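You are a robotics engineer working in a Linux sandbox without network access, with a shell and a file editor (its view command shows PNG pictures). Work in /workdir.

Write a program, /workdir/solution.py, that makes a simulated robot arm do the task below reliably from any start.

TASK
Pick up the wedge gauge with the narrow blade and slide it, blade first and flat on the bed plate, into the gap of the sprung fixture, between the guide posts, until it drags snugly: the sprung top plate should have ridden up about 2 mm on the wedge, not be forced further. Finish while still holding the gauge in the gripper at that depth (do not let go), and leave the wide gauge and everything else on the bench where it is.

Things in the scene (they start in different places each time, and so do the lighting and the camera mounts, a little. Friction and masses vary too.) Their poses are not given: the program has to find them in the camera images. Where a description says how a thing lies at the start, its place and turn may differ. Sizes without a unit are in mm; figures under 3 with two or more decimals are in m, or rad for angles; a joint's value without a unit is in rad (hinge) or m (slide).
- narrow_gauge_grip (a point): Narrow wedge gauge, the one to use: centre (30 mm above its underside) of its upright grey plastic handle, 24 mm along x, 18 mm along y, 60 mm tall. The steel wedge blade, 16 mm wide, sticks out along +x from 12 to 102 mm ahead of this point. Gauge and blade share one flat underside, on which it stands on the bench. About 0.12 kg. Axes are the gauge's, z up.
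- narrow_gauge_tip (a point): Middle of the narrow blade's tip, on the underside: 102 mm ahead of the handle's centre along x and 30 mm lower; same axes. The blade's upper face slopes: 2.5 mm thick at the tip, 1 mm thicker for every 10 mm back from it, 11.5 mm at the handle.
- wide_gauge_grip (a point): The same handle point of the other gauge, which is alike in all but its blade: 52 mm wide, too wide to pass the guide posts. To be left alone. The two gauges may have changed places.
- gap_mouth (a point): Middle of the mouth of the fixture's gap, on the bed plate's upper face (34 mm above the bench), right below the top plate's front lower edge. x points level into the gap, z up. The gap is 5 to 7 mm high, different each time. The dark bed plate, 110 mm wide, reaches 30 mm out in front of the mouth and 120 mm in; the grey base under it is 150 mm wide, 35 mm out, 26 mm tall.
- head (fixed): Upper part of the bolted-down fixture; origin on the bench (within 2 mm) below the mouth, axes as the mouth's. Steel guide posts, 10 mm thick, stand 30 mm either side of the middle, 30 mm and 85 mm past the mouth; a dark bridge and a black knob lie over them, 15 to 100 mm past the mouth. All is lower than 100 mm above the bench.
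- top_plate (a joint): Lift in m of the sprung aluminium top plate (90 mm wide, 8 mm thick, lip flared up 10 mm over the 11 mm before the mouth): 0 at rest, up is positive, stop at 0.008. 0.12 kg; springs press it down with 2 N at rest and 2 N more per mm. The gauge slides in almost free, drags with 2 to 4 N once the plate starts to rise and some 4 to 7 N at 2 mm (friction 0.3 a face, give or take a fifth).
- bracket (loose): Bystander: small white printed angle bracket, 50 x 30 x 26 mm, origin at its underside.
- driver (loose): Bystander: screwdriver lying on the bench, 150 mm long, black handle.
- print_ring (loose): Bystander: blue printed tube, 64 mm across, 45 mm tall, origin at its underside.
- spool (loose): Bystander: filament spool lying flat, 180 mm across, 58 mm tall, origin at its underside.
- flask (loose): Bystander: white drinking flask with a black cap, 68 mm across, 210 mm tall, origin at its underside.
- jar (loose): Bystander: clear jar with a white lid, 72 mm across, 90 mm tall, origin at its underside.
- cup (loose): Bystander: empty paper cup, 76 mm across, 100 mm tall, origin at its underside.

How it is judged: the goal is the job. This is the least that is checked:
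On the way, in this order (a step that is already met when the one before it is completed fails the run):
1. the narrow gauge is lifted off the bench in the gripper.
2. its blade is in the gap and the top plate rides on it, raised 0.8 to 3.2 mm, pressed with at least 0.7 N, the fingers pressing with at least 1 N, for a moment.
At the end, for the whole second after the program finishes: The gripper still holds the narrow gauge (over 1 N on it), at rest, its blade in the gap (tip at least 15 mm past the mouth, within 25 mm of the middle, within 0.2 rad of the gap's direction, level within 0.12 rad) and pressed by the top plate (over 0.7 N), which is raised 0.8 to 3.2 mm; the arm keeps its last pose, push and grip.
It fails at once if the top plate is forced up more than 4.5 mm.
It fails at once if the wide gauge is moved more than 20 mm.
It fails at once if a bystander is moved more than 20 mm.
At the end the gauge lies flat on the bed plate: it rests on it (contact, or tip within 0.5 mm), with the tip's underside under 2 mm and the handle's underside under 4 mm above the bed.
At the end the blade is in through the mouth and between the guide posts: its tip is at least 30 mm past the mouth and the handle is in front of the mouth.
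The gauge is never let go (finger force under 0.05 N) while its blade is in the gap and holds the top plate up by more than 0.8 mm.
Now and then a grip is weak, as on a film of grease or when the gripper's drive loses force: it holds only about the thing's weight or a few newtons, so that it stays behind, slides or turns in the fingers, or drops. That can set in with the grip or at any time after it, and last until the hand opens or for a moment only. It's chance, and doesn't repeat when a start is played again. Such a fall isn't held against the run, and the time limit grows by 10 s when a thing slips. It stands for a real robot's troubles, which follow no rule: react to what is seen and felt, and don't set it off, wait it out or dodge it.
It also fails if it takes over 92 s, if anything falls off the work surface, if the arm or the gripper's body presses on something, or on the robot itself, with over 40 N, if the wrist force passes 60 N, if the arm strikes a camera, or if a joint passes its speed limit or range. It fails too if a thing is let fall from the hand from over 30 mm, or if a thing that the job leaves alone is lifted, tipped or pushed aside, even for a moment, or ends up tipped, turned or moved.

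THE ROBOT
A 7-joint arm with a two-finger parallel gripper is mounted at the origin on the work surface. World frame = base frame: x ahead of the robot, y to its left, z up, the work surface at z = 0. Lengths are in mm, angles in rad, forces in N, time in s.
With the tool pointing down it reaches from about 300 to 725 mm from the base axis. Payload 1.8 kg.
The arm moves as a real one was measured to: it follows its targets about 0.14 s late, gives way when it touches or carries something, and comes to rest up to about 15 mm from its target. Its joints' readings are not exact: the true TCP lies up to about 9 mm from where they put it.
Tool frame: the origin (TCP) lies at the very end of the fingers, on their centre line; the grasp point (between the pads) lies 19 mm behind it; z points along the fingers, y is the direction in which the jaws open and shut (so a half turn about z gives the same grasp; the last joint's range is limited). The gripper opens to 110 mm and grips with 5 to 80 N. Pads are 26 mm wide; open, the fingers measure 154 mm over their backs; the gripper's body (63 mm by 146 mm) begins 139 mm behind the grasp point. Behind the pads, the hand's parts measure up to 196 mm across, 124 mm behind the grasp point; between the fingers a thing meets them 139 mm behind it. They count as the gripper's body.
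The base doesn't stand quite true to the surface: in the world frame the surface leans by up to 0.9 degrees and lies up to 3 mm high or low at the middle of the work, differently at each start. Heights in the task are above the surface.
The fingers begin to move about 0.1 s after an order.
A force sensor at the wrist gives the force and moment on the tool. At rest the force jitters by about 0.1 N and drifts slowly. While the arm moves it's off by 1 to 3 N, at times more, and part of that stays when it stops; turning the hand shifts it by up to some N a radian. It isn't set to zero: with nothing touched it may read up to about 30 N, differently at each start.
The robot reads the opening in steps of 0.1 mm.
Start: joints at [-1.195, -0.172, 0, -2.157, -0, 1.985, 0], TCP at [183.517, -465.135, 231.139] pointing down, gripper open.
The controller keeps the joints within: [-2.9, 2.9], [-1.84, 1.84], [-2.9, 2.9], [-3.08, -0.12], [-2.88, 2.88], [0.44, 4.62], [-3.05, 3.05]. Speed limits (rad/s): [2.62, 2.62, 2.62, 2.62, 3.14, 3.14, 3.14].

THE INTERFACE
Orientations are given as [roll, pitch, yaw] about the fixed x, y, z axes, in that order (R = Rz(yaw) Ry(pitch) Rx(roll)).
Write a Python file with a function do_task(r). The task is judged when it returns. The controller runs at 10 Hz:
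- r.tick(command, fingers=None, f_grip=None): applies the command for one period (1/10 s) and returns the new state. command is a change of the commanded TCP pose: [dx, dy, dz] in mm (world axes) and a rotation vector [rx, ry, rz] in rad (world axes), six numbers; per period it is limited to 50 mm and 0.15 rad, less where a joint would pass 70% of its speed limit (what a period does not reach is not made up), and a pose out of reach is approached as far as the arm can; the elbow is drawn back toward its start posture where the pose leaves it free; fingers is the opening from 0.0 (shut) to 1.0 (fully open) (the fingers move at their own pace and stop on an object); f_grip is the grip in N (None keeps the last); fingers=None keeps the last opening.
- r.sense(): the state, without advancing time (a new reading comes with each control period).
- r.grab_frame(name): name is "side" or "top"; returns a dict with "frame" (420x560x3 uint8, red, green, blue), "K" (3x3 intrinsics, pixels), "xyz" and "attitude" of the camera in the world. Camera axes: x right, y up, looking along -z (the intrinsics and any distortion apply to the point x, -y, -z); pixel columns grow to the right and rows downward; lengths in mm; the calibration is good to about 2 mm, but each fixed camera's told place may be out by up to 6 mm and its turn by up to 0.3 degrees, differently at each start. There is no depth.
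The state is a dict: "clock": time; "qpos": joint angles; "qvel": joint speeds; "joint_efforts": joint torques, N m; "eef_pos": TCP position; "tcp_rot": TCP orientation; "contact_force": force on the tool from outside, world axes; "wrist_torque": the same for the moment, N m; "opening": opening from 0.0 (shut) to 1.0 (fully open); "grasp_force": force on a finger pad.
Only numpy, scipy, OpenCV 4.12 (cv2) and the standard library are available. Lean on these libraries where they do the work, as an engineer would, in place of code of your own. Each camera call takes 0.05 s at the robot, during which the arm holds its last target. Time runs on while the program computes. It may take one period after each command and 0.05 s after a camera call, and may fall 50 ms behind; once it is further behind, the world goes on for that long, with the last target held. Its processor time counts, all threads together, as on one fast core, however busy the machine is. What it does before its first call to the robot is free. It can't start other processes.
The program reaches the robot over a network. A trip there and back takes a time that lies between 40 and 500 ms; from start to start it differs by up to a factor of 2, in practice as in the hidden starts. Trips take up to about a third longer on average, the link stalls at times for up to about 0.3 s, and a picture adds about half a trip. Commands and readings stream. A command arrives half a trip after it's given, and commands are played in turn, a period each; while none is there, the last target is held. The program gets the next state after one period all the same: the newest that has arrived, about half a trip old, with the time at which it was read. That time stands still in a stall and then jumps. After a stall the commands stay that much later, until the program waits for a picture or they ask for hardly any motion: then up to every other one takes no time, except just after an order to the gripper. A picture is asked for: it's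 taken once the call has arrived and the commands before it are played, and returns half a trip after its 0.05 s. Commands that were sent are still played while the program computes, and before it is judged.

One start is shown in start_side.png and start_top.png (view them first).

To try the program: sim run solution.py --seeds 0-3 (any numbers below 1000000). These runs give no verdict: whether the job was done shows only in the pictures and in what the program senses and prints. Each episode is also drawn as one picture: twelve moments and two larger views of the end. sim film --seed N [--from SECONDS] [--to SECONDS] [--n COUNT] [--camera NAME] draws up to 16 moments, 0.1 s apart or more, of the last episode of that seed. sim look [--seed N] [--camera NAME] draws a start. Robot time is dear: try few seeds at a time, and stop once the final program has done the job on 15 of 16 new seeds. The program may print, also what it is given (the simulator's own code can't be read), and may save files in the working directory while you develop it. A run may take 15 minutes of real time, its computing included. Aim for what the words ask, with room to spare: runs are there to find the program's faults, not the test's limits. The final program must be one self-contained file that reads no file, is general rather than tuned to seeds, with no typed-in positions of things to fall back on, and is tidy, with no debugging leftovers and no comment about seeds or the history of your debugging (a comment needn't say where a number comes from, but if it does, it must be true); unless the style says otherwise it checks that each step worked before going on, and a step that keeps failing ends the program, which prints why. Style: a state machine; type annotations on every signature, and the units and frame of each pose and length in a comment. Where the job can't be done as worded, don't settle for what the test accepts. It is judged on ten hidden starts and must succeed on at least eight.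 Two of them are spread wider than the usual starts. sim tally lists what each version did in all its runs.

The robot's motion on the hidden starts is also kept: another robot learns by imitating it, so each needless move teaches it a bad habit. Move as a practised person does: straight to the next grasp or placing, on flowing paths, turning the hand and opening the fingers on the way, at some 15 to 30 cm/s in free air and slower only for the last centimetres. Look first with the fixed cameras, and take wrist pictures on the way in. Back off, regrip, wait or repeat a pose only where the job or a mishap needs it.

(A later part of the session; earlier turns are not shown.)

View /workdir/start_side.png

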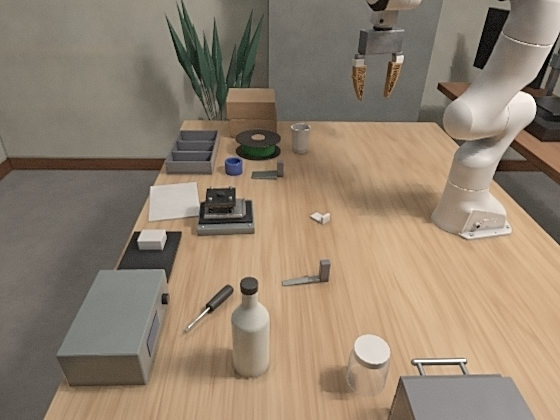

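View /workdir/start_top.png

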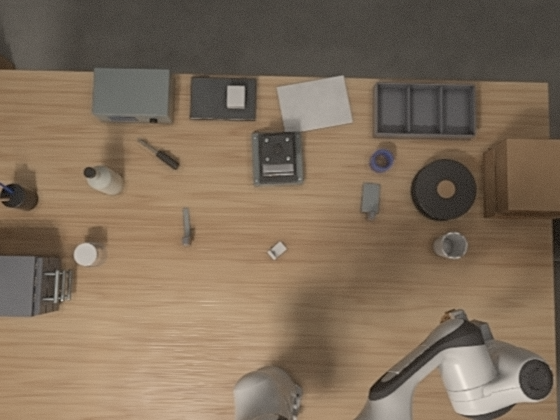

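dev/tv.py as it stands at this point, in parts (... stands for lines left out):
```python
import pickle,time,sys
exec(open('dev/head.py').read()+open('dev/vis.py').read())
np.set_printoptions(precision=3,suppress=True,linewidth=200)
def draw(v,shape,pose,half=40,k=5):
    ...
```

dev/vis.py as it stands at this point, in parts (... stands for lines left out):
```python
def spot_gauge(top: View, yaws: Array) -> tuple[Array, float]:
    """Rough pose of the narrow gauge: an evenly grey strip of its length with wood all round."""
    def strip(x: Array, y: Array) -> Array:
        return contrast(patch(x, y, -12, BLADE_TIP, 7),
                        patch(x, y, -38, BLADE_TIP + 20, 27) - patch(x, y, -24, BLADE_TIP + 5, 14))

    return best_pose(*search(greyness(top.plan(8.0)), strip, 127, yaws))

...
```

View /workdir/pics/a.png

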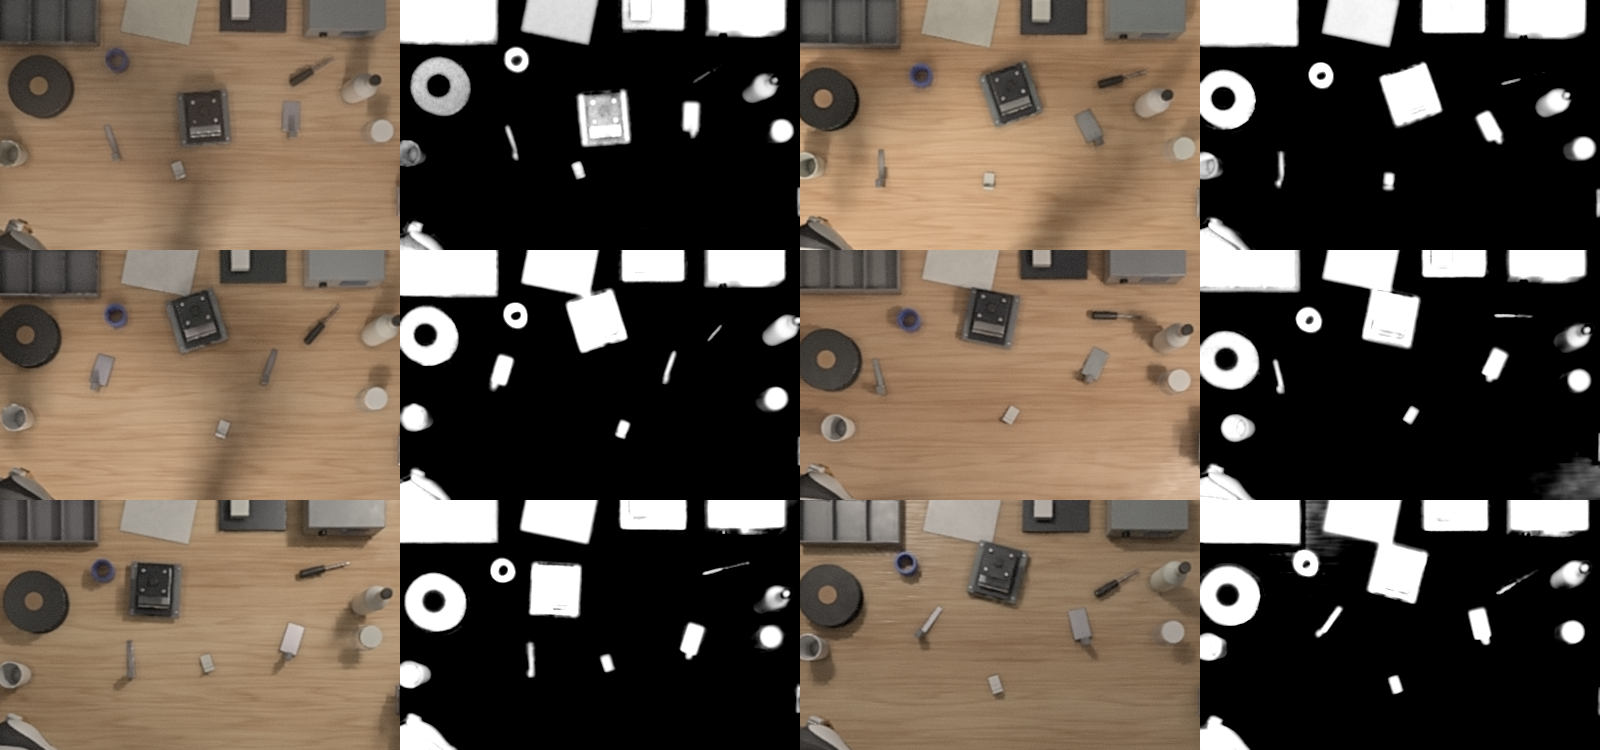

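```bash
cd /workdir; python - <<'E'
s=open('dev/vis.py').read()
s=s.replace('''        return contrast(patch(x, y, -12, BLADE_TIP, 7),
                        patch(x, y, -38, BLADE_TIP + 20, 27) - patch(x, y, -24, BLADE_TIP + 5, 14))
''','''        blade = patch(x, y, -12, BLADE_TIP, 7)
        flanks = patch(x, y, 20, BLADE_TIP + 20, 26) - patch(x, y, 20, BLADE_TIP + 5, 14)
        return contrast(blade, flanks)
''')
open('dev/vis.py','w').write(s)
E
OPENBLAS_NUM_THREADS=1 python dev/tv.py | cut -c1-20,98-200
cat > dev/exp_body.py <<'E'
import pickle,time
def do_task(r):
    log=[];pics=[]
    t,w=r.grab_frame('top'),r.grab_frame('side'); pics+= [t,w]; t,w=View(t),View(w)
    f,_=spot_fixture(t); g,_=spot_gauge(t,np.arange(-1.4,1.41,.08))
    F=fixture_shape();G=gauge_shape(16)
    f,_=refine(t,F,f,[X,Y,YAW]);g,_=refine(t,G,g,[X,Y,YAW])
    s=r.sense(); print(f,g,s['clock'])
    cmd=np.r_[s['eef_pos'],s['tcp_rot'][2]]
    def tick(d,tag,**k):
        nonlocal s
        cmd[:]+=d
        s=r.tick([*d[:3],0,0,d[3]],**k); log.append((tag,cmd.copy(),s))
    def move(p,T,tag,**k):
        a=cmd.copy();n=int(T*10)
        for i in range(1,n+1):
            u=i/n;u=u*u*(3-2*u); tick(a+(p-a)*u-cmd,tag,**k)
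    def wait(n,tag,**k):
        for _ in range(n): tick(np.zeros(4),tag,**k)
    def fix(p,tag):
        wait(6,tag); e=p-np.r_[s['eef_pos'],s['tcp_rot'][2]]; move(cmd+e,.4,tag); wait(7,tag)
    p=np.r_[g[:2],110,g[5]]; move(p,3.5,'go',fingers=.6); fix(p,'fix')
    p2=p.copy();p2[2]=22; move(cmd+p2-p,1.2,'down'); wait(7,'down')
    pics.append(r.grab_frame('side'))
    wait(14,'close',fingers=0,f_grip=40); z0=s['eef_pos'][2]
    move(cmd+[0,0,60,0],1,'lift'); wait(4,'lift')
    p=np.r_[place(f,[-102-20,0,0])[:2],z0+34+15,f[5]]
    move(p+[0,0,10,0],2.2,'carry'); fix(p,'fix2')
    pics.append(r.grab_frame('side'))
    wait(3,'w');f0=s['contact_force'].copy()
    for i in range(45):
        tick(np.array([0,0,-1.,0]),'touch')
        if s['contact_force'][2]-f0[2]>4: break
    wait(10,'w')
    pics.append(r.grab_frame('side'))
    u=np.array([np.cos(f[5]),np.sin(f[5]),0,0])
    for i in range(70):
        tick(u*1.5,'in')
        if local(f,s['eef_pos'])[0]+102>53: break
    wait(12,'end')
    pics.append(r.grab_frame('side'));pics.append(r.grab_frame('top'))
    pickle.dump(dict(log=log,pics=pics,f=f,g=g),open('/workdir/data/exp_%d.pkl'%round(f[0]),'wb'))
E
cat dev/head.py dev/vis.py dev/exp_body.py > dev/exp.py; sim run dev/exp.py --seeds 2-3
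```

```text
0 [1.308 0.821] [ 601.222 -331.026    0.048] [-2.236 -2.02   0.138] [1.297 2.025 1.202 1.916] 0.43 0.92
1 [1.25  0.823] [53779 -208.421    0.371] [ 4.459 -9.543  0.075] [1.391 2.236 1.157 1.491] 0.42 0.98
2 [1.298 0.85 ] [5784 348.083   0.411] [ 0.944  4.632 -0.031] [1.334 1.83  1.159 1.3  ] 0.41 0.79
3 [1.282 0.735] [ 5826 -205.413   -0.064] [0.285 2.724 0.03 ] [1.362 2.398 1.183 1.164] 0.41 0.45
4 [1.252 0.667] [64189.365   0.361] [ 6.156  3.968 -0.009] [1.232 1.752 0.66  0.818] 0.4 0.83
5 [1.293 0.726] [62607.363  -0.268] [ 0.636 -0.789 -0.013] [1.166 2.064 0.997 1.163] 0.42 0.55
6 [1.137 0.711] [4981 -51.611  -0.093] [ 3.874  0.02  -0.06 ] [0.815 1.811 0.861 3.129] 0.42 0.38
7 [1.318 0.822] [5185 300.158  -0.037] [ 1.785 -0.218 -0.025] [1.375 2.018 1.011 1.01 ] 0.41 0.44
8 [1.303 0.77 ] [60604 -349.717   -0.327] [-6.005 -5.97  -0.109] [0.922 1.494 1.087 1.986] 0.42 1.01
9 [1.179 0.7  ] [648-350.609   -0.282] [ 0.858 14.372 -0.107] [1.528 3.148 1.064 2.   ] 0.41 0.72
10 [1.272 0.722] [59 -253.035    0.192] [1.867 1.314 0.076] [1.155 1.434 1.1   1.094] 0.41 0.83
11 [1.303 0.639] [5768 -23.109  -0.309] [ 9.613 16.031 -0.051] [1.23  1.674 1.583 2.698] 0.4 1.07
12 [1.31 0.85] [613.1 -252.299   -0.302] [  3.086 -10.583  -0.007] [1.424 3.314 1.246 1.181] 0.41 0.77
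13 [1.264 0.839] [6284 359.267   0.023] [-6.2    2.671  0.159] [1.123 1.692 1.027 2.472] 0.41 1.03
14 [1.01  0.902] [63904 -237.469    0.599] [ 7.61  -5.689 -0.006] [1.668 2.358 0.939 1.083] 0.41 1.08
15 [1.061 0.769] [6073 337.961   0.398] [ 0.453  2.475 -0.011] [1.303 2.594 0.952 1.304] 0.4 0.62
seed 2: ran (34.15 s, 0.58 s of it while the program computed)
  peaks (forces smoothed over 0.04 s; joint_speed as a share of its limit): {'wrist_N': 17.35, 'joint_speed': 0.31}
  printed:
    [ 5.78582491e+02  7.74992019e+01  0.00000000e+00  0.00000000e+00
      0.00000000e+00 -2.89434547e-01] [4.42754387e+02 3.48082613e+02 0.00000000e+00 0.00000000e+00
     0.00000000e+00 4.10998409e-01] 1.625
seed 3: ran (31.64 s, 0.67 s of it while the program computed)
  peaks (forces smoothed over 0.04 s; joint_speed as a share of its limit): {'wrist_N': 16.28, 'joint_speed': 0.11}
  printed:
    [ 5.81197381e+02 -1.38005608e+02  0.00000000e+00  0.00000000e+00
      0.00000000e+00  6.33775194e-02] [ 3.75225902e+02 -2.05412945e+02  0.00000000e+00  0.00000000e+00
      0.00000000e+00 -6.40392360e-02] 1.4667
seed 2 drawn, picture: /workdir/pics/film_18_2.png
seed 3 drawn, picture: /workdir/pics/film_18_3.png
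2 run
```

View /workdir/pics/film_18_2.png

```bash
cd /workdir; cat > dev/pl.py <<'E'
import sys; sys.path.insert(0,'dev')
from tv import *
d=pickle.load(open(sys.argv[1],'rb'));f=d['f'];R=rotation(f)
fm=lambda a,p=1:' '.join(f'{x:6.{p}f}' for x in a)
for i,(tag,c,s) in enumerate(d['log']):
    if tag in('go','carry','close') and i%3: continue
    rv=(Rotation.from_euler('xyz',s['tcp_rot'])*Rotation.from_euler('xyz',[np.pi,0,c[3]]).inv()).as_rotvec()@R
    print(f"{tag:5s}{s['clock']:6.2f}",fm(local(f,s['eef_pos'])),'|',fm((c[:3]-s['eef_pos'])@R),'|',fm(rv*1000,0),'|',fm(s['contact_force']@R),'|',fm(s['wrist_torque']@R,2),'|%.1f %.0f'%(s['opening']*110,s['grasp_force']))
E
python dev/pl.py data/exp_579.pkl
```

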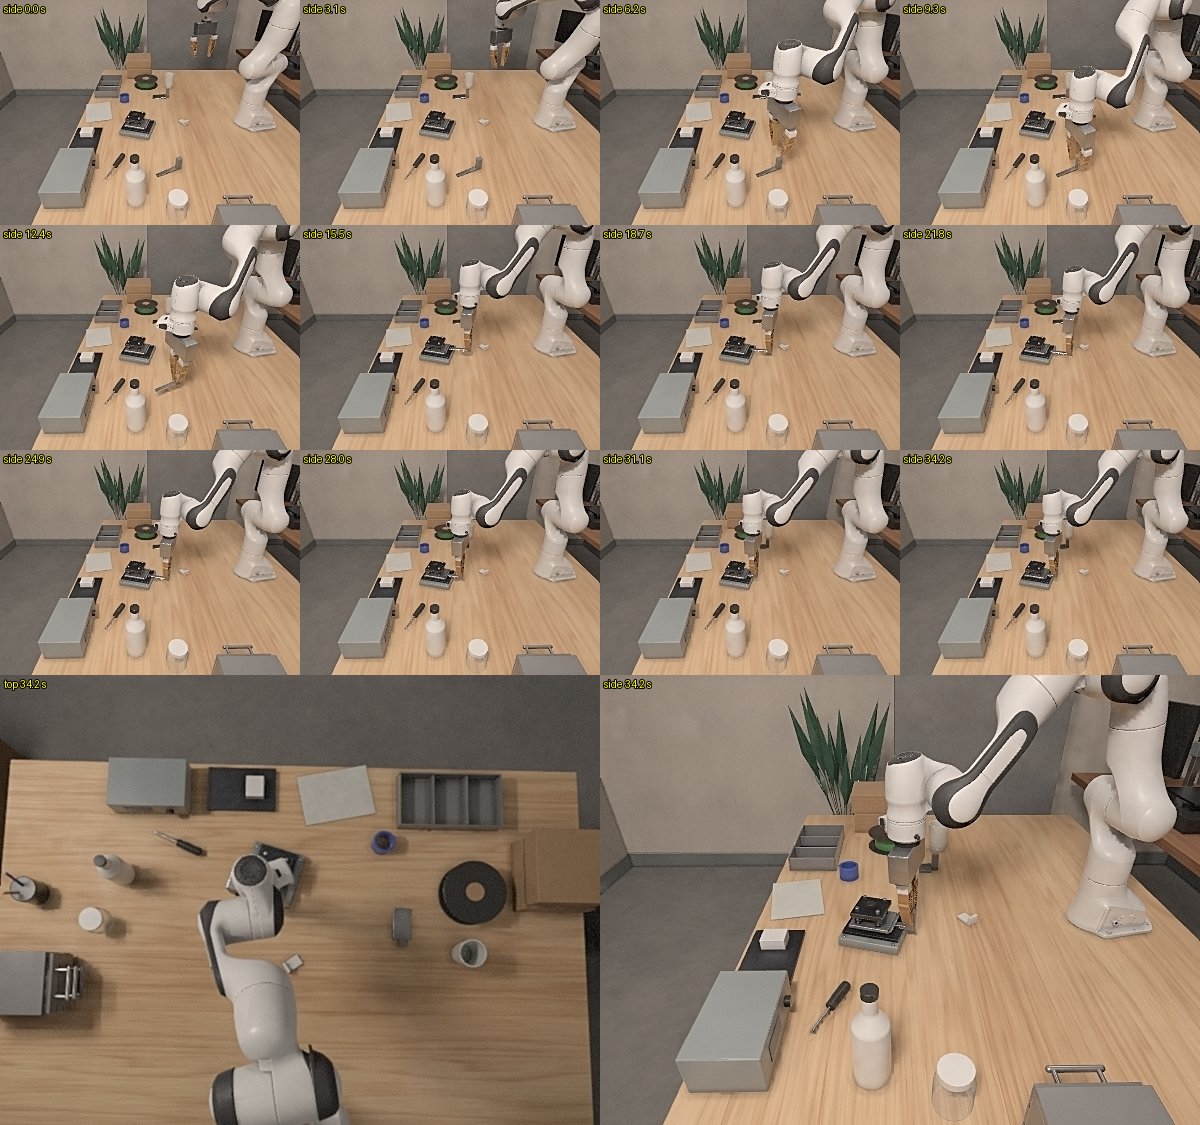

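```text
go     1.73 -223.8 -632.7  231.3 |    0.0    2.1   -0.3 |     -0     -0     -4 |    0.3   -1.8   -6.5 |   0.07  -0.08   0.03 |110.0 0
go     1.94 -223.8 -632.7  231.3 |    0.6   30.9   -4.4 |     -0     -0    -58 |    0.3   -1.6   -6.4 |   0.07  -0.07   0.02 |110.0 0
go     2.33 -223.5 -631.3  230.3 |    1.4   87.4  -11.6 |      1      1   -165 |    0.0   -2.0   -6.4 |   0.00  -0.05   0.02 |68.2 0
go     2.62 -220.1 -607.5  221.6 |   -0.5  143.9  -14.4 |     11     19   -270 |    0.0   -2.1   -6.5 |  -0.05  -0.12   0.03 |66.1 0
go     2.91 -217.5 -551.8  215.4 |   -1.2  184.8  -21.9 |      8     31   -345 |   -1.2   -1.5   -7.5 |  -0.01  -0.13   0.03 |66.1 0
go     3.20 -214.6 -471.0  206.3 |   -2.1  210.2  -27.9 |      7     34   -399 |   -0.3   -3.1   -5.8 |   0.03  -0.12   0.03 |66.1 0
go     3.51 -211.1 -369.3  192.5 |   -3.5  217.9  -29.7 |      2     30   -417 |    1.4   -0.4   -4.9 |   0.07  -0.09   0.01 |66.1 0
go     3.83 -212.2 -255.4  177.2 |   -0.4  210.3  -29.5 |     -1     26   -387 |    0.0   -1.3   -5.7 |   0.12  -0.02   0.01 |66.1 0
go     4.13 -213.2 -147.6  165.1 |    2.6  199.0  -31.0 |    -11     -5   -359 |   -0.4   -2.4   -6.2 |   0.21   0.04   0.01 |66.1 0
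go     4.43 -214.8  -51.4  150.7 |    5.7  183.3  -28.1 |    -15    -37   -314 |   -0.4   -2.1   -7.0 |   0.17   0.16   0.00 |66.1 0
go     4.73 -213.6   45.2  137.9 |    5.6  144.5  -23.5 |     -4    -30   -246 |    2.1   -1.6   -4.4 |   0.19   0.17  -0.00 |66.1 0
go     5.03 -211.8  124.1  125.8 |    4.4   94.4  -15.5 |     -5    -21   -150 |   -1.1   -1.3   -8.2 |   0.20   0.17  -0.01 |66.1 0
fix    5.17 -211.9  154.9  120.8 |    4.5   65.6  -10.8 |     -2    -14    -98 |    0.2   -1.8   -7.8 |   0.19   0.16  -0.01 |66.1 0
fix    5.29 -211.9  176.8  117.2 |    4.5   43.8   -7.2 |      2     -9    -61 |   -0.5   -0.4   -7.7 |   0.18   0.17  -0.01 |66.1 0
fix    5.40 -211.5  193.7  114.1 |    4.1   26.9   -4.1 |      8     -6    -33 |   -0.9    0.4   -6.8 |   0.16   0.16  -0.00 |66.1 0
fix    5.50 -211.0  205.8  111.6 |    3.6   14.8   -1.6 |     12     -2    -14 |   -1.3   -1.4   -6.9 |   0.18   0.14  -0.01 |66.1 0
fix    5.63 -210.7  215.6  108.8 |    3.3    5.0    1.2 |     15      4      0 |   -0.2   -0.7   -6.6 |   0.15   0.13  -0.01 |66.1 0
fix    5.72 -210.5  218.5  107.6 |    3.1    2.1    2.4 |     15      6      2 |    0.5   -1.2   -6.3 |   0.14   0.13  -0.01 |66.1 0
fix    5.83 -209.6  219.0  107.1 |    2.7    1.8    3.3 |     14      6      2 |    0.2   -1.3   -6.5 |   0.11   0.12  -0.01 |66.1 0
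fix    5.90 -208.9  218.8  107.0 |    3.1    2.8    4.2 |     12      5      3 |    0.2   -1.7   -6.3 |   0.08   0.13  -0.02 |66.1 0
fix    6.03 -208.0  218.6  106.7 |    3.2    3.7    5.3 |     10      2      3 |   -0.0   -1.3   -6.3 |   0.08   0.13  -0.01 |66.1 0
fix    6.12 -207.4  218.5  106.4 |    3.1    4.2    6.0 |      9      1      3 |    0.2   -1.3   -6.5 |   0.09   0.14  -0.01 |66.1 0
fix    6.22 -206.9  218.3  106.1 |    2.6    4.4    6.3 |      7     -1      3 |   -0.0   -1.3   -6.5 |   0.08   0.14  -0.01 |66.1 0
fix    6.33 -206.3  218.2  106.0 |    2.0    4.5    6.4 |      6     -3      3 |    0.1   -1.4   -6.7 |   0.10   0.15  -0.01 |66.1 0
fix    6.42 -205.4  218.2  106.2 |    1.0    4.4    6.2 |      5     -5      3 |    0.1   -1.6   -6.8 |   0.10   0.16  -0.01 |66.1 0
fix    6.53 -204.1  218.4  107.0 |   -0.2    4.3    5.4 |      3     -7      2 |    0.4   -1.8   -6.9 |   0.09   0.15  -0.02 |66.1 0
fix    6.62 -202.9  218.6  108.0 |   -1.5    4.0    4.4 |      3     -9      1 |   -0.0   -2.0   -6.9 |   0.10   0.15  -0.01 |66.1 0
fix    6.74 -201.5  218.8  108.8 |   -2.9    3.8    3.6 |      2    -11      0 |    0.5   -1.2   -6.7 |   0.11   0.15  -0.01 |66.1 0
fix    6.84 -200.9  218.8  108.8 |   -3.5    3.9    3.6 |      1    -13      0 |    0.3   -1.1   -6.4 |   0.11   0.16  -0.01 |66.1 0
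down   6.89 -200.7  218.7  108.7 |   -3.6    4.0    1.9 |     -0    -13      0 |    0.4   -1.3   -6.2 |   0.11   0.17  -0.01 |66.1 0
down   6.98 -200.5  218.5  108.5 |   -3.9    4.1   -2.6 |     -1    -14      0 |    0.2   -1.4   -6.4 |   0.11   0.17  -0.01 |66.1 0
down   7.03 -200.5  218.4  108.4 |   -3.9    4.2   -9.7 |     -2    -14     -0 |    0.0   -1.0   -6.7 |   0.11   0.17  -0.01 |66.1 0
down   7.12 -200.5  218.4  108.2 |   -3.9    4.2  -18.6 |     -2    -15     -1 |    0.2   -1.3   -6.5 |   0.11   0.17  -0.02 |66.1 0
down   7.32 -200.4  218.6  107.9 |   -3.9    4.1  -28.6 |     -3    -15     -3 |   -0.5   -1.6   -6.6 |   0.12   0.17  -0.01 |66.1 0
down   7.42 -200.5  218.5  107.7 |   -3.9    4.1  -39.3 |     -3    -15     -4 |    0.1   -1.4   -6.7 |   0.12   0.18  -0.01 |66.1 0
down   7.51 -200.4  218.3  107.4 |   -3.9    4.3  -49.9 |     -4    -15     -5 |    0.2   -1.3   -6.5 |   0.13   0.17  -0.01 |66.1 0
down   7.63 -200.8  217.5  105.0 |   -3.6    5.1  -57.8 |     -8    -13     -5 |    0.3   -1.7   -6.1 |   0.10   0.19  -0.01 |66.1 0
down   7.73 -201.0  218.0  100.2 |   -3.4    4.7  -62.0 |     -9    -11     -5 |   -0.2   -1.7   -6.5 |   0.11   0.17  -0.02 |66.1 0
down   7.83 -200.8  219.3   92.0 |   -3.5    3.3  -61.1 |     -7     -8     -5 |    0.0   -3.2   -6.1 |   0.13   0.15  -0.00 |66.1 0
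down   7.94 -201.2  220.4   80.2 |   -3.2    2.3  -54.1 |     -6     -5     -5 |   -0.6   -1.7   -6.5 |   0.13   0.14  -0.01 |66.1 0
down   8.01 -201.6  220.7   72.1 |   -2.7    1.9  -47.7 |     -5     -2     -5 |   -0.2   -1.2   -5.3 |   0.13   0.14  -0.01 |66.1 0
down   8.11 -202.3  221.0   60.0 |   -2.0    1.6  -35.6 |     -4      2     -5 |    1.4   -0.9   -4.8 |   0.12   0.13  -0.01 |66.1 0
down   8.20 -202.9  221.2   49.7 |   -1.4    1.4  -25.3 |     -3      5     -6 |    0.4   -1.8   -6.2 |   0.12   0.13  -0.01 |66.1 0
down   8.30 -203.4  221.4   39.9 |   -0.9    1.3  -15.5 |     -3      7     -6 |   -0.3   -1.0   -6.6 |   0.11   0.13  -0.01 |66.1 0
down   8.38 -203.7  221.5   33.8 |   -0.7    1.1   -9.4 |     -3      8     -6 |   -0.3   -1.4   -7.1 |   0.12   0.12  -0.01 |66.1 0
down   8.53 -203.7  221.6   25.6 |   -0.6    1.0   -1.2 |     -4      9     -6 |    0.8   -1.4   -7.0 |   0.12   0.12  -0.00 |66.1 0
down   8.63 -203.5  221.5   23.3 |   -0.8    1.2    1.1 |     -5      8     -6 |    0.2   -1.6   -7.0 |   0.12   0.12  -0.01 |66.1 0
down   8.73 -203.1  221.4   23.1 |   -1.2    1.3    1.3 |     -5      7     -6 |    0.4   -1.4   -7.2 |   0.13   0.13  -0.01 |66.1 0
close  9.61 -201.3  220.4   22.4 |   -3.0    2.3    2.0 |    -10     -1     -4 |    0.0   -1.3   -6.4 |   0.14   0.15  -0.01 |66.1 0
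close  9.87 -201.3  220.3   22.4 |   -3.1    2.3    2.0 |    -10     -1     -4 |    0.0   -1.4   -6.4 |   0.14   0.14  -0.01 |66.1 0
close 10.24 -201.0  220.2   22.2 |   -3.3    2.5    2.2 |    -12     -3     -5 |   -0.2   -1.8   -4.6 |   0.03   0.28  -0.01 |16.1 40
close 10.51 -201.1  220.1   22.1 |   -3.3    2.5    2.3 |    -12     -4     -6 |   -0.4   -2.1   -2.5 |  -0.12   0.39   0.01 |16.1 40
close 10.80 -201.1  220.2   22.1 |   -3.3    2.5    2.3 |    -13     -4     -7 |   -0.5   -2.1   -2.5 |  -0.11   0.39   0.02 |16.1 40
lift  10.90 -201.1  220.2   22.1 |   -3.3    2.5    3.9 |    -13     -4     -7 |   -0.4   -2.1   -2.6 |  -0.11   0.40   0.02 |16.1 40
lift  11.01 -201.1  220.2   22.2 |   -3.3    2.5    8.5 |    -13     -4     -7 |   -0.5   -2.2   -2.5 |  -0.11   0.40   0.01 |16.1 40
lift  11.12 -201.1  220.2   22.1 |   -3.2    2.5   15.2 |    -13     -4     -7 |   -0.4   -2.2   -2.6 |  -0.11   0.40   0.02 |16.1 40
lift  11.22 -201.1  220.2   22.2 |   -3.3    2.5   23.4 |    -13     -4     -7 |   -0.3   -2.2   -2.7 |  -0.11   0.40   0.02 |16.1 40
lift  11.32 -201.1  220.2   22.1 |   -3.3    2.5   32.3 |    -13     -4     -7 |   -0.5   -2.2   -2.7 |  -0.11   0.40   0.01 |16.1 40
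lift  11.44 -201.1  220.2   22.2 |   -3.3    2.5   41.1 |    -13     -4     -7 |   -0.2   -2.1   -3.8 |  -0.01   0.33   0.01 |16.1 40
lift  11.52 -201.1  220.2   22.2 |   -3.3    2.4   49.2 |    -13     -4     -8 |    0.1   -1.5   -5.7 |   0.11   0.22  -0.00 |16.1 40
lift  11.62 -201.0  220.2   22.4 |   -3.3    2.4   55.8 |    -12     -4     -8 |    0.2   -1.3   -8.2 |   0.14   0.17  -0.02 |16.1 40
lift  11.65 -200.9  220.3   22.6 |   -3.4    2.3   60.1 |    -12     -4     -8 |    0.0   -1.7   -8.2 |   0.13   0.17  -0.01 |16.1 40
lift  11.75 -200.3  220.9   24.8 |   -4.0    1.7   59.6 |    -10     -5     -9 |    0.4   -1.0   -8.2 |   0.15   0.16  -0.01 |16.1 40
lift  11.93 -199.4  221.4   36.9 |   -4.9    1.2   47.5 |     -9     -6     -9 |    0.3   -1.3   -7.9 |   0.13   0.16  -0.01 |16.1 40
lift  12.00 -199.1  221.7   44.3 |   -5.3    0.9   40.1 |     -9     -7     -9 |    0.2   -1.8   -7.2 |   0.14   0.16  -0.01 |16.1 40
lift  12.09 -198.8  222.0   53.7 |   -5.6    0.6   30.7 |     -8     -8     -9 |   -0.4   -0.9   -7.7 |   0.15   0.16  -0.02 |16.1 40
lift  12.19 -198.6  222.1   62.9 |   -5.7    0.5   21.5 |     -8     -9     -9 |    1.0   -1.6   -7.1 |   0.14   0.16  -0.01 |16.1 40
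carry 12.32 -198.7  222.0   71.6 |   -5.1   -0.7   12.8 |     -7    -11     -5 |    0.2   -1.2   -7.2 |   0.14   0.17  -0.02 |16.1 40
carry 12.62 -199.0  221.5   75.1 |    1.8  -18.3    9.0 |     -7    -11     51 |    0.3   -1.4   -7.9 |   0.12   0.18  -0.01 |16.1 40
carry 12.93 -198.3  220.7   75.0 |   13.6  -51.4    8.6 |     -8    -10    154 |   -0.3   -1.4   -7.8 |   0.17   0.21  -0.01 |16.1 40
carry 13.23 -189.2  209.6   74.0 |   20.4  -83.1    9.0 |    -11     -4    256 |    0.5   -0.3   -7.8 |   0.22   0.15  -0.01 |16.1 40
carry 13.54 -177.7  174.9   73.4 |   25.6  -93.6    9.0 |    -22      5    302 |   -0.6   -0.4   -8.2 |   0.22   0.15  -0.01 |16.1 40
carry 13.77 -165.6  142.1   73.8 |   28.5 -101.5    7.9 |    -23      7    333 |   -0.3   -1.0   -8.4 |   0.21   0.11  -0.00 |16.1 40
carry 14.09 -147.6   91.3   73.4 |   21.4  -80.0    7.9 |    -23      9    272 |    2.0   -1.4   -7.6 |   0.19   0.07  -0.01 |16.1 40
carry 14.44 -131.5   42.6   73.0 |    9.5  -42.6    8.2 |    -20     12    155 |    0.7   -2.2   -6.7 |   0.18   0.02  -0.00 |16.1 40
fix2  14.54 -127.7   31.2   72.9 |    5.7  -31.2    8.2 |    -19     13    119 |   -0.8   -2.6   -8.7 |   0.17   0.02   0.00 |16.1 40
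fix2  14.62 -125.0   22.7   72.9 |    3.0  -22.7    8.3 |    -18     13     92 |   -0.4   -1.4   -7.3 |   0.16   0.01  -0.00 |16.1 40
fix2  14.71 -122.7   15.6   72.8 |    0.7  -15.6    8.3 |    -17     14     69 |    0.7   -0.8   -7.7 |   0.15  -0.00   0.01 |16.1 40
fix2  14.76 -121.5   11.9   72.8 |   -0.5  -11.9    8.4 |    -17     14     57 |    0.0   -1.6   -7.3 |   0.14   0.00  -0.00 |16.1 40
fix2  14.93 -118.9    3.4   72.7 |   -3.1   -3.4    8.4 |    -16     14     30 |   -0.7   -1.8   -7.7 |   0.14  -0.00  -0.00 |16.1 40
fix2  15.00 -118.4    1.5   72.7 |   -3.6   -1.5    8.4 |    -16     14     23 |    0.0   -1.8   -7.6 |   0.15  -0.00   0.00 |16.1 40
fix2  15.10 -118.1    0.5   72.7 |   -4.4   -0.7    8.1 |    -16     14     23 |   -0.5   -1.2   -7.6 |   0.16   0.00   0.01 |16.1 40
fix2  15.24 -118.2    0.5   72.7 |   -5.6   -1.2    7.6 |    -15     14     30 |   -0.1   -1.3   -7.7 |   0.19   0.00  -0.01 |16.1 40
fix2  15.28 -118.2    0.6   72.7 |   -6.8   -1.9    7.1 |    -15     14     38 |   -0.1   -1.3   -7.6 |   0.19   0.01   0.00 |16.1 40
fix2  15.35 -118.3    0.8   72.7 |   -7.3   -2.3    6.8 |    -15     14     41 |   -0.2   -1.2   -7.9 |   0.20   0.01   0.01 |16.1 40
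fix2  15.53 -118.4    0.9   72.7 |   -7.2   -2.4    6.8 |    -16     14     42 |    0.0   -1.3   -7.6 |   0.20   0.01   0.00 |16.1 40
fix2  15.63 -118.4    0.9   72.7 |   -7.2   -2.4    6.8 |    -16     14     41 |    0.0   -1.1   -7.6 |   0.20  -0.00  -0.00 |16.1 40
fix2  15.73 -118.6    0.7   72.4 |   -7.0   -2.2    7.1 |    -16     14     37 |    0.5   -1.1   -7.2 |   0.20  -0.01   0.01 |16.1 40
fix2  15.83 -119.4    0.4   71.9 |   -6.2   -1.9    7.7 |    -16     14     31 |    0.2   -1.2   -7.3 |   0.20  -0.01   0.01 |16.1 40
fix2  15.87 -119.7    0.3   71.6 |   -5.9   -1.8    7.9 |    -16     15     28 |    0.0   -1.0   -7.4 |   0.20   0.00   0.01 |16.1 40
fix2  15.94 -120.6   -0.0   71.2 |   -5.0   -1.5    8.4 |    -16     15     24 |    0.7   -0.8   -7.4 |   0.20   0.01   0.00 |16.1 40
fix2  16.14 -122.0   -0.5   70.7 |   -3.6   -1.0    8.8 |    -16     15     19 |    0.1   -1.4   -7.6 |   0.20   0.01   0.01 |16.1 40
w     16.84 -121.9   -0.7   71.1 |   -3.7   -0.8    8.5 |    -16     14     19 |    0.3   -1.5   -7.7 |   0.19   0.01   0.01 |16.1 40
w     17.01 -121.9   -0.7   71.1 |   -3.7   -0.8    8.5 |    -16     14     19 |    0.3   -1.3   -7.7 |   0.20  -0.00   0.00 |16.1 40
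w     17.12 -121.9   -0.7   71.1 |   -3.7   -0.8    8.5 |    -16     14     19 |    0.5   -1.4   -8.0 |   0.20   0.00   0.01 |16.1 40
touch 17.19 -121.9   -0.7   71.1 |   -3.7   -0.8    7.5 |    -16     14     19 |    0.4   -1.4   -7.7 |   0.20   0.01   0.01 |16.1 40
touch 17.34 -121.9   -0.7   71.1 |   -3.7   -0.8    6.5 |    -16     14     19 |    0.4   -1.4   -7.6 |   0.19   0.00  -0.00 |16.1 40
touch 17.44 -121.9   -0.7   71.1 |   -3.7   -0.8    5.5 |    -16     14     19 |    0.3   -1.6   -7.9 |   0.20   0.00   0.01 |16.1 40
touch 17.52 -121.9   -0.7   71.1 |   -3.7   -0.8    4.5 |    -16     14     19 |    0.4   -1.4   -7.5 |   0.20   0.01   0.00 |16.1 40
touch 17.62 -121.9   -0.7   71.1 |   -3.7   -0.8    3.5 |    -16     14     19 |    0.3   -1.5   -7.6 |   0.20   0.01   0.01 |16.1 40
touch 17.69 -121.8   -0.7   71.0 |   -3.8   -0.8    2.6 |    -16     14     19 |    0.4   -1.5   -7.6 |   0.19   0.01   0.00 |16.1 40
touch 17.85 -122.0   -0.8   70.3 |   -3.6   -0.7    2.2 |    -15     13     19 |    0.3   -1.4   -7.5 |   0.20   0.01   0.01 |16.1 40
touch 17.95 -122.3   -1.0   69.7 |   -3.3   -0.5    1.8 |    -15     13     19 |    0.2   -1.6   -7.7 |   0.20   0.01   0.01 |16.1 40
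touch 18.05 -122.6   -1.2   69.1 |   -3.0   -0.3    1.5 |    -15     12     19 |    0.5   -1.5   -7.3 |   0.19   0.02   0.00 |16.1 40
touch 18.12 -122.8   -1.3   68.6 |   -2.8   -0.2    0.9 |    -15     12     19 |    0.2   -1.3   -7.5 |   0.19   0.02   0.01 |16.1 40
touch 18.25 -123.1   -1.5   67.9 |   -2.5   -0.1    0.6 |    -14     11     19 |    0.5   -1.1   -7.3 |   0.19   0.02   0.00 |16.1 40
touch 18.35 -123.3   -1.6   67.3 |   -2.3    0.1    0.2 |    -14     11     19 |    0.7   -1.4   -7.7 |   0.19   0.01   0.00 |16.1 40
touch 18.45 -123.5   -1.7   66.8 |   -2.1    0.2   -0.2 |    -14     10     19 |    0.3   -1.1   -7.6 |   0.20   0.02   0.01 |16.1 40
touch 18.49 -123.6   -1.8   66.6 |   -2.0    0.3   -1.0 |    -14     10     19 |    0.3   -1.3   -7.7 |   0.19   0.02   0.01 |16.1 40
touch 18.54 -123.7   -1.8   66.3 |   -1.9    0.3   -1.7 |    -14     10     19 |    0.2   -1.2   -7.8 |   0.19   0.02   0.00 |16.1 40
touch 18.73 -124.1   -2.1   65.2 |   -1.5    0.6   -1.7 |    -13      9     19 |    0.5   -1.1   -7.7 |   0.19   0.02   0.00 |16.1 40
touch 18.86 -124.4   -2.3   64.6 |   -1.2    0.7   -2.0 |    -13      8     19 |    0.4   -1.1   -7.6 |   0.19   0.02   0.00 |16.1 40
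touch 18.93 -124.5   -2.3   64.2 |   -1.1    0.8   -2.6 |    -13      8     19 |    0.3   -1.3   -8.0 |   0.19   0.02   0.01 |16.1 40
< truncated lines 114-118 >
...|   0.18   0.03   0.01 |16.1 40
touch 19.51 -125.7   -3.0   61.4 |    0.1    1.5   -5.9 |    -11      6     19 |    0.4   -1.3   -7.9 |   0.18   0.03   0.01 |16.1 40
touch 19.61 -125.8   -3.1   61.0 |    0.2    1.6   -6.4 |    -11      5     19 |    0.3   -1.6   -7.7 |   0.18   0.03   0.00 |16.1 40
touch 19.70 -125.9   -3.2   60.4 |    0.3    1.7   -6.8 |    -11      5     19 |    0.2   -1.5   -7.8 |   0.17   0.03  -0.00 |16.1 40
touch 19.80 -126.0   -3.2   59.5 |    0.4    1.7   -6.9 |    -11      5     19 |    0.3   -1.5   -7.4 |   0.18   0.03   0.01 |16.1 40
touch 19.96 -126.0   -3.3   57.8 |    0.4    1.8   -6.3 |    -11      5     19 |    0.3   -1.1   -8.0 |   0.18   0.04   0.00 |16.1 40
touch 20.06 -126.0   -3.3   56.7 |    0.4    1.8   -6.2 |    -11      5     19 |    0.2   -1.4   -7.6 |   0.19   0.03   0.00 |16.1 40
touch 20.16 -125.9   -3.3   55.7 |    0.3    1.8   -6.1 |    -11      5     19 |    0.3   -1.4   -7.6 |   0.19   0.03   0.01 |16.1 40
touch 20.25 -125.9   -3.3   54.7 |    0.3    1.8   -6.2 |    -11      5     19 |    0.5   -1.3   -7.7 |   0.18   0.04   0.01 |16.1 40
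touch 20.35 -125.9   -3.3   53.7 |    0.3    1.8   -6.2 |    -11      5     19 |    0.4   -1.7   -7.7 |   0.18   0.02   0.00 |16.1 40
touch 20.43 -125.9   -3.3   52.9 |    0.3    1.8   -6.4 |    -11      5     19 |    0.2   -1.5   -7.6 |   0.19   0.04   0.00 |16.1 40
touch 20.54 -125.8   -3.3   52.0 |    0.2    1.8   -6.4 |    -11      4     19 |   -0.1   -1.6   -6.6 |   0.11   0.08  -0.01 |16.1 40
touch 20.64 -125.4   -3.1   51.9 |   -0.2    1.5   -7.4 |    -11      3     19 |   -0.1   -1.5   -6.4 |   0.13   0.07  -0.01 |16.1 40
touch 20.74 -125.2   -2.9   51.8 |   -0.4    1.4   -8.2 |    -10      2     19 |   -0.3   -1.6   -5.8 |   0.12   0.09  -0.02 |16.1 40
touch 20.85 -125.1   -2.8   51.5 |   -0.5    1.3   -9.0 |    -10      1     19 |   -0.6   -1.9   -5.3 |   0.07   0.10  -0.02 |16.1 40
touch 20.95 -125.0   -2.7   51.3 |   -0.6    1.2   -9.8 |     -9      1     19 |   -0.5   -1.9   -4.9 |   0.06   0.11  -0.02 |16.1 40
touch 21.03 -124.9   -2.6   51.2 |   -0.7    1.1  -10.6 |     -9     -0     19 |   -0.8   -1.6   -4.4 |   0.04   0.14  -0.03 |16.1 40
touch 21.15 -124.8   -2.5   50.8 |   -0.8    1.0  -11.2 |     -8     -1     19 |   -1.1   -1.9   -4.4 |   0.08   0.15  -0.02 |16.1 40
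touch 21.25 -124.8   -2.3   50.2 |   -0.8    0.8  -11.7 |     -8     -2     20 |   -1.3   -1.7   -4.1 |   0.05   0.17  -0.02 |16.1 40
touch 21.35 -124.8   -2.2   49.7 |   -0.8    0.7  -12.1 |     -8     -2     20 |   -1.3   -1.7   -3.5 |   0.04   0.19  -0.03 |16.1 40
w     21.43 -124.7   -2.1   49.3 |   -0.9    0.5  -11.7 |     -8     -2     20 |   -1.2   -1.9   -3.3 |   0.03   0.21  -0.03 |16.1 40
w     21.53 -124.6   -1.9   48.8 |   -1.0    0.4  -11.3 |     -7     -3     20 |   -1.4   -1.9   -2.9 |   0.02   0.23  -0.04 |16.1 40
w     21.65 -124.6   -1.8   48.4 |   -1.0    0.3  -10.8 |     -7     -4     20 |   -1.9   -2.2   -2.3 |   0.01   0.26  -0.03 |16.1 40
w     21.73 -124.6   -1.7   48.0 |   -1.0    0.2  -10.5 |     -7     -4     20 |   -1.7   -2.0   -2.1 |   0.00   0.28  -0.04 |16.1 40
w     21.82 -124.6   -1.6   47.6 |   -1.0    0.1  -10.0 |     -6     -4     20 |   -1.6   -2.3   -1.8 |  -0.02   0.31  -0.05 |16.1 40
w     21.93 -124.6   -1.5   47.2 |   -1.0    0.0   -9.6 |     -6     -5     20 |   -2.0   -2.1   -1.5 |  -0.05   0.33  -0.05 |16.1 40
w     22.01 -124.7   -1.5   47.0 |   -0.9   -0.0   -9.5 |     -6     -5     20 |   -1.9   -2.3   -1.3 |  -0.05   0.33  -0.05 |16.1 40
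w     22.11 -124.7   -1.5   47.0 |   -0.9   -0.0   -9.5 |     -6     -5     20 |   -2.2   -2.3   -1.4 |  -0.05   0.34  -0.05 |16.1 40
w     22.23 -124.7   -1.5   47.0 |   -0.9   -0.0   -9.5 |     -6     -5     20 |   -2.0   -2.3   -1.4 |  -0.04   0.33  -0.04 |16.1 40
w     22.36 -124.7   -1.5   47.0 |   -0.9   -0.0   -9.5 |     -6     -5     20 |   -2.0   -2.4   -1.4 |  -0.04   0.33  -0.05 |16.1 40
in    23.12 -124.7   -1.5   47.0 |    0.6   -0.0   -9.5 |     -6     -5     20 |   -2.0   -2.4   -1.4 |  -0.05   0.33  -0.04 |16.1 40
in    23.24 -124.7   -1.5   47.0 |    2.1   -0.0   -9.5 |     -6     -5     20 |   -2.1   -2.3   -1.4 |  -0.05   0.34  -0.05 |16.1 40
in    23.32 -124.7   -1.5   47.0 |    3.6   -0.0   -9.5 |     -6     -5     20 |   -1.9   -2.3   -1.5 |  -0.04   0.33  -0.05 |16.1 40
in    23.43 -124.7   -1.5   47.0 |    5.1   -0.0   -9.5 |     -6     -5     20 |   -2.0   -2.4   -1.4 |  -0.04   0.33  -0.05 |16.1 40
in    23.48 -124.7   -1.5   47.0 |    6.6   -0.0   -9.5 |     -6     -5     20 |   -2.0   -2.3   -1.4 |  -0.04   0.34  -0.05 |16.1 40
in    23.58 -124.6   -1.5   47.0 |    8.0   -0.0   -9.5 |     -6     -5     20 |   -2.1   -2.3   -1.3 |   0.01   0.41  -0.03 |16.1 40
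in    23.70 -124.4   -1.5   47.1 |    9.3   -0.1   -9.5 |     -6     -5     20 |   -1.9   -1.8   -1.3 |   0.10   0.34  -0.02 |16.1 40
in    23.82 -123.7   -1.5   46.9 |   10.1    0.0   -9.4 |     -5     -7     19 |   -2.1   -1.8   -1.0 |   0.16   0.37   0.01 |16.1 40
in    23.94 -122.9   -1.7   46.8 |   10.8    0.1   -9.3 |     -4     -8     18 |   -2.2   -2.0   -1.2 |   0.20   0.38   0.01 |16.1 40
in    24.02 -122.5   -1.8   46.8 |   11.9    0.3   -9.2 |     -4     -9     17 |   -2.6   -1.4   -1.3 |   0.24   0.37   0.02 |16.1 40
in    24.07 -122.3   -1.9   46.7 |   13.2    0.4   -9.2 |     -4     -9     17 |   -2.1   -1.4   -1.3 |   0.24   0.37   0.03 |16.1 40
in    24.17 -121.7   -2.1   46.7 |   14.1    0.6   -9.1 |     -3    -10     16 |   -2.3   -1.0   -1.1 |   0.23   0.41   0.03 |16.1 40
in    24.23 -121.3   -2.2   46.7 |   15.2    0.7   -9.2 |     -3    -10     15 |   -2.2   -1.5   -0.8 |   0.19   0.41   0.02 |16.1 40
in    24.43 -118.5   -2.4   46.8 |   13.9    0.9   -9.3 |     -3    -11     12 |   -2.7   -1.7   -0.9 |   0.14   0.44   0.00 |16.1 40
in    24.46 -118.0   -2.4   46.8 |   14.9    0.9   -9.3 |     -3    -11     11 |   -2.3   -1.7   -0.7 |   0.14   0.44   0.00 |16.1 40
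in    24.54 -116.6   -2.3   46.9 |   15.0    0.8   -9.3 |     -2    -12     10 |   -2.4   -1.9   -0.2 |   0.13   0.46  -0.01 |16.1 40
in    24.74 -113.3   -2.0   47.0 |   13.2    0.5   -9.5 |     -2    -14      7 |   -2.7   -1.7   -0.9 |   0.12   0.50  -0.01 |16.1 40
in    24.83 -111.8   -1.8   47.1 |   13.2    0.3   -9.5 |     -1    -14      6 |   -2.9   -1.3   -0.6 |   0.10   0.52  -0.02 |16.1 40
in    24.94 -110.1   -1.6   47.2 |   13.0    0.1   -9.6 |     -1    -15      5 |   -2.8   -1.0   -0.8 |   0.09   0.55  -0.00 |16.1 40
in    25.04 -108.5   -1.4   47.2 |   12.9   -0.1   -9.7 |     -1    -16      4 |   -3.3   -1.3   -0.6 |   0.09   0.57  -0.01 |16.1 40
in    25.04 -108.5   -1.4   47.2 |   14.4   -0.1   -9.7 |     -1    -16      4 |   -3.3   -1.3   -0.6 |   0.09   0.57  -0.01 |16.1 40
in    25.12 -107.2   -1.3   47.3 |   14.6   -0.2   -9.7 |     -0    -17      3 |   -3.0   -1.2   -0.3 |   0.10   0.60  -0.01 |16.1 40
in    25.33 -103.8   -0.9   47.5 |   12.7   -0.6   -9.9 |      0    -19      0 |   -3.2   -2.2   -0.6 |   0.09   0.65  -0.01 |16.1 40
in    25.43 -102.4   -0.7   47.5 |   12.8   -0.8  -10.0 |      1    -19     -1 |   -3.2   -1.6    0.1 |   0.09   0.67  -0.00 |16.1 40
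in    25.48 -101.5   -0.6   47.6 |   13.4   -0.9  -10.0 |      1    -20     -2 |   -3.6   -1.9    0.3 |   0.10   0.68  -0.01 |16.1 40
in    25.55 -100.5   -0.5   47.7 |   13.9   -1.0  -10.1 |      1    -20     -2 |   -3.4   -1.9    0.4 |   0.10   0.70  -0.00 |16.1 40
in    25.72  -98.2   -0.3   47.9 |   13.1   -1.2  -10.3 |      1    -20     -4 |   -3.2   -2.0    0.8 |   0.12   0.72  -0.01 |16.1 40
in    25.82  -96.6   -0.3   48.0 |   13.0   -1.2  -10.5 |      0    -20     -5 |   -3.6   -1.8    0.5 |   0.11   0.74  -0.01 |16.1 40
in    25.92  -95.3   -0.2   48.1 |   13.2   -1.3  -10.6 |      0    -20     -5 |   -2.7   -1.7    0.4 |   0.13   0.80   0.01 |16.1 40
in    25.98  -94.7   -0.3   48.2 |   14.1   -1.2  -10.7 |      0    -20     -5 |   -3.7   -1.9    1.1 |   0.18   1.00   0.01 |16.1 40
in    26.09  -93.9   -0.3   48.4 |   14.8   -1.2  -10.9 |     -1    -18     -5 |   -4.0   -1.9    1.4 |   0.16   1.06  -0.00 |16.1 40
in    26.19  -93.3   -0.4   48.5 |   15.7   -1.1  -11.0 |     -2    -17     -5 |   -4.4   -1.7    1.3 |   0.16   1.19  -0.00 |16.1 40
in    26.33  -92.5   -0.5   48.7 |   16.4   -1.0  -11.2 |     -3    -15     -4 |   -5.2   -1.2    1.8 |   0.21   1.36  -0.00 |16.1 40
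in    26.37  -92.3   -0.5   48.8 |   17.7   -1.0  -11.2 |     -3    -15     -4 |   -5.1   -1.5    1.2 |   0.20   1.38   0.00 |16.1 40
in    26.48  -91.5   -0.6   48.9 |   18.4   -0.9  -11.4 |     -4    -14     -4 |   -5.0   -1.4    1.8 |   0.23   1.53   0.00 |16.1 40
in    26.62  -90.6   -0.7   49.1 |   19.0   -0.8  -11.6 |     -5    -12     -3 |   -5.6   -1.5    2.0 |   0.23   1.68  -0.01 |16.1 40
in    26.73  -89.8   -0.8   49.3 |   19.7   -0.7  -11.7 |     -5    -10     -3 |   -6.2   -1.5    2.4 |   0.22   1.79  -0.00 |16.1 40
in    26.84  -89.1   -0.8   49.4 |   20.5   -0.7  -11.9 |     -6     -8     -3 |   -6.2   -1.8    2.5 |   0.21   1.86  -0.01 |16.1 40
in    26.94  -88.1   -0.9   49.6 |   21.0   -0.6  -12.0 |     -6     -8     -3 |   -6.7   -1.7    2.4 |   0.20   1.92  -0.01 |16.1 40
in    26.98  -87.7   -0.9   49.6 |   22.1   -0.6  -12.1 |     -6     -7     -3 |   -6.9   -1.4    2.3 |   0.21   1.93  -0.02 |16.1 40
in    27.08  -86.6   -1.0   49.7 |   22.5   -0.5  -12.2 |     -6     -7     -3 |   -6.7   -1.0    2.5 |   0.20   1.99  -0.01 |16.1 40
in    27.22  -85.2   -1.0   49.9 |   22.6   -0.5  -12.4 |     -7     -6     -3 |   -6.5   -1.3    2.5 |   0.19   2.07  -0.01 |16.1 40
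in    27.33  -83.9   -1.1   50.1 |   22.8   -0.4  -12.5 |     -7     -5     -3 |   -7.2   -1.6    3.3 |   0.19   2.14  -0.02 |16.1 40
in    27.43  -82.9   -1.1   50.2 |   23.3   -0.4  -12.6 |     -7     -4     -4 |   -7.5   -1.6    3.3 |   0.19   2.19  -0.02 |16.1 40
in    27.52  -81.9   -1.2   50.3 |   23.8   -0.4  -12.8 |     -8     -3     -4 |   -7.0   -1.4    3.4 |   0.18   2.24  -0.02 |16.1 40
in    27.59  -81.1   -1.2   50.4 |   24.5   -0.3  -12.8 |     -8     -3     -4 |   -7.4   -1.9    3.5 |   0.18   2.28  -0.02 |16.1 40
in    27.73  -79.6   -1.2   50.6 |   24.5   -0.3  -13.0 |     -8     -1     -4 |   -7.4   -1.2    4.0 |   0.18   2.36  -0.03 |16.1 40
in    27.83  -78.5   -1.2   50.7 |   24.9   -0.3  -13.1 |     -8     -1     -4 |   -7.8   -1.8    3.9 |   0.19   2.42  -0.02 |16.1 40
in    27.93  -77.4   -1.3   50.8 |   25.3   -0.3  -13.3 |     -8      0     -4 |   -8.0   -1.5    3.8 |   0.19   2.47  -0.03 |16.1 40
in    28.03  -76.3   -1.3   50.9 |   25.7   -0.2  -13.4 |     -9      1     -4 |   -7.5   -1.6    4.1 |   0.18   2.53  -0.03 |16.1 40
in    28.10  -75.6   -1.3   51.0 |   26.5   -0.2  -13.5 |     -9      2     -4 |   -7.9   -1.5    4.5 |   0.18   2.56  -0.03 |16.1 40
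in    28.20  -74.4   -1.3   51.1 |   26.8   -0.2  -13.6 |     -9      2     -4 |   -8.0   -1.7    4.6 |   0.18   2.62  -0.03 |16.1 40
in    28.33  -72.9   -1.3   51.3 |   26.8   -0.2  -13.8 |     -9      3     -4 |   -8.1   -1.8    4.7 |   0.17   2.67  -0.03 |16.1 40
in    28.36  -72.6   -1.3   51.3 |   28.0   -0.2  -13.8 |     -9      3     -4 |   -8.1   -1.6    4.7 |   0.19   2.68  -0.03 |16.1 40
in    28.52  -70.8   -1.3   51.5 |   27.7   -0.2  -14.0 |    -10      5     -4 |   -8.0   -1.4    4.6 |   0.19   2.76  -0.03 |16.1 40
in    28.63  -69.6   -1.4   51.7 |   28.0   -0.2  -14.1 |    -10      6     -4 |   -7.9   -1.3    4.6 |   0.19   2.82  -0.03 |16.1 40
in    28.71  -68.7   -1.4   51.7 |   28.6   -0.1  -14.2 |    -10      6     -4 |   -7.9   -1.7    5.1 |   0.18   2.90  -0.03 |16.1 40
in    28.81  -67.6   -1.4   51.9 |   29.0   -0.1  -14.3 |    -10      7     -4 |   -7.8   -1.4    5.0 |   0.19   2.89  -0.04 |16.1 40
in    28.93  -66.2   -1.4   52.0 |   29.1   -0.1  -14.5 |    -10      8     -4 |   -8.6   -1.3    4.6 |   0.19   2.95  -0.02 |16.1 40
in    29.00  -65.4   -1.4   52.1 |   29.8   -0.1  -14.5 |    -11      8     -4 |   -8.6   -1.6    5.5 |   0.18   3.05  -0.05 |16.1 40
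in    29.10  -64.3   -1.4   52.2 |   30.2   -0.1  -14.7 |    -11      9     -4 |   -8.3   -1.7    4.9 |   0.19   3.02  -0.04 |16.1 40
in    29.17  -63.5   -1.4   52.2 |   30.9   -0.1  -14.7 |    -11     10     -4 |   -9.0   -1.4    5.4 |   0.19   3.10  -0.03 |16.1 40
in    29.34  -61.6   -1.5   52.4 |   30.5   -0.1  -14.9 |    -11     11     -4 |   -9.1   -1.5    5.9 |   0.17   3.24  -0.04 |16.1 40
in    29.42  -60.7   -1.5   52.5 |   31.1   -0.0  -14.9 |    -11     12     -4 |   -9.0   -1.6    5.7 |   0.19   3.25  -0.03 |16.1 40
in    29.49  -59.9   -1.5   52.6 |   31.8   -0.0  -15.0 |    -11     12     -4 |   -8.7   -1.4    5.6 |   0.19   3.23  -0.04 |16.1 40
in    29.62  -58.5   -1.5   52.7 |   31.9   -0.0  -15.1 |    -12     13     -4 |   -9.2   -1.7    5.9 |   0.19   3.37  -0.04 |16.1 40
in    29.72  -57.4   -1.5   52.8 |   32.3   -0.0  -15.2 |    -12     14     -4 |   -9.9   -1.3    6.2 |   0.19   3.40  -0.04 |16.1 40
in    29.82  -56.3   -1.5   52.8 |   32.7    0.0  -15.3 |    -12     15     -4 |   -9.8   -1.5    5.9 |   0.20   3.44  -0.03 |16.1 40
in    29.92  -55.2   -1.5   52.9 |   33.1    0.0  -15.4 |    -12     16     -4 |  -10.0   -2.0    5.3 |   0.21   3.47  -0.04 |16.1 40
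in    30.00  -54.4   -1.5   53.0 |   33.8    0.0  -15.4 |    -12     17     -4 |   -9.8   -1.9    5.7 |   0.21   3.47  -0.04 |16.1 40
end   30.09  -53.3   -1.5   53.0 |   32.7    0.0  -15.5 |    -13     17     -4 |   -9.9   -2.0    5.7 |   0.21   3.56  -0.04 |16.1 40
end   30.23  -51.9   -1.6   53.1 |   31.3    0.0  -15.5 |    -13     19     -4 |  -10.5   -1.1    6.4 |   0.20   3.65  -0.05 |16.1 40
end   30.31  -51.0   -1.6   53.1 |   30.4    0.1  -15.6 |    -13     19     -4 |  -10.0   -1.8    6.2 |   0.21   3.67  -0.05 |16.1 40
end   30.41  -49.9   -1.6   53.2 |   29.3    0.1  -15.6 |    -13     20     -4 |  -10.5   -1.5    6.5 |   0.21   3.75  -0.05 |16.1 40
end   30.51  -48.9   -1.6   53.2 |   28.3    0.1  -15.7 |    -13     21     -4 |  -10.7   -1.7    6.4 |   0.21   3.78  -0.05 |16.1 40
end   30.57  -48.2   -1.6   53.2 |   27.6    0.1  -15.7 |    -14     22     -4 |  -10.3   -1.9    6.5 |   0.21   3.81  -0.05 |16.1 40
end   30.62  -47.8   -1.6   53.2 |   27.2    0.1  -15.7 |    -14     22     -4 |  -10.8   -1.7    6.8 |   0.20   3.83  -0.05 |16.1 40
end   30.63  -47.7   -1.6   53.2 |   27.1    0.1  -15.7 |    -14     22     -4 |  -11.2   -1.9    6.7 |   0.20   3.83  -0.05 |16.1 40
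end   30.87  -47.2   -1.6   53.3 |   26.6    0.1  -15.7 |    -14     23     -4 |  -10.8   -1.8    6.6 |   0.16   3.82  -0.05 |16.1 40
end   30.94  -47.2   -1.6   53.3 |   26.6    0.1  -15.7 |    -14     23     -4 |  -10.7   -1.7    6.8 |   0.16   3.83  -0.04 |16.1 40
end   31.13  -47.2   -1.6   53.3 |   26.6    0.1  -15.7 |    -14     23     -4 |  -10.6   -1.9    6.8 |   0.14   3.82  -0.04 |16.1 40
end   31.20  -47.2   -1.6   53.3 |   26.6    0.1  -15.7 |    -14     23     -4 |  -10.8   -1.9    6.7 |   0.14   3.83  -0.04 |16.1 40
```

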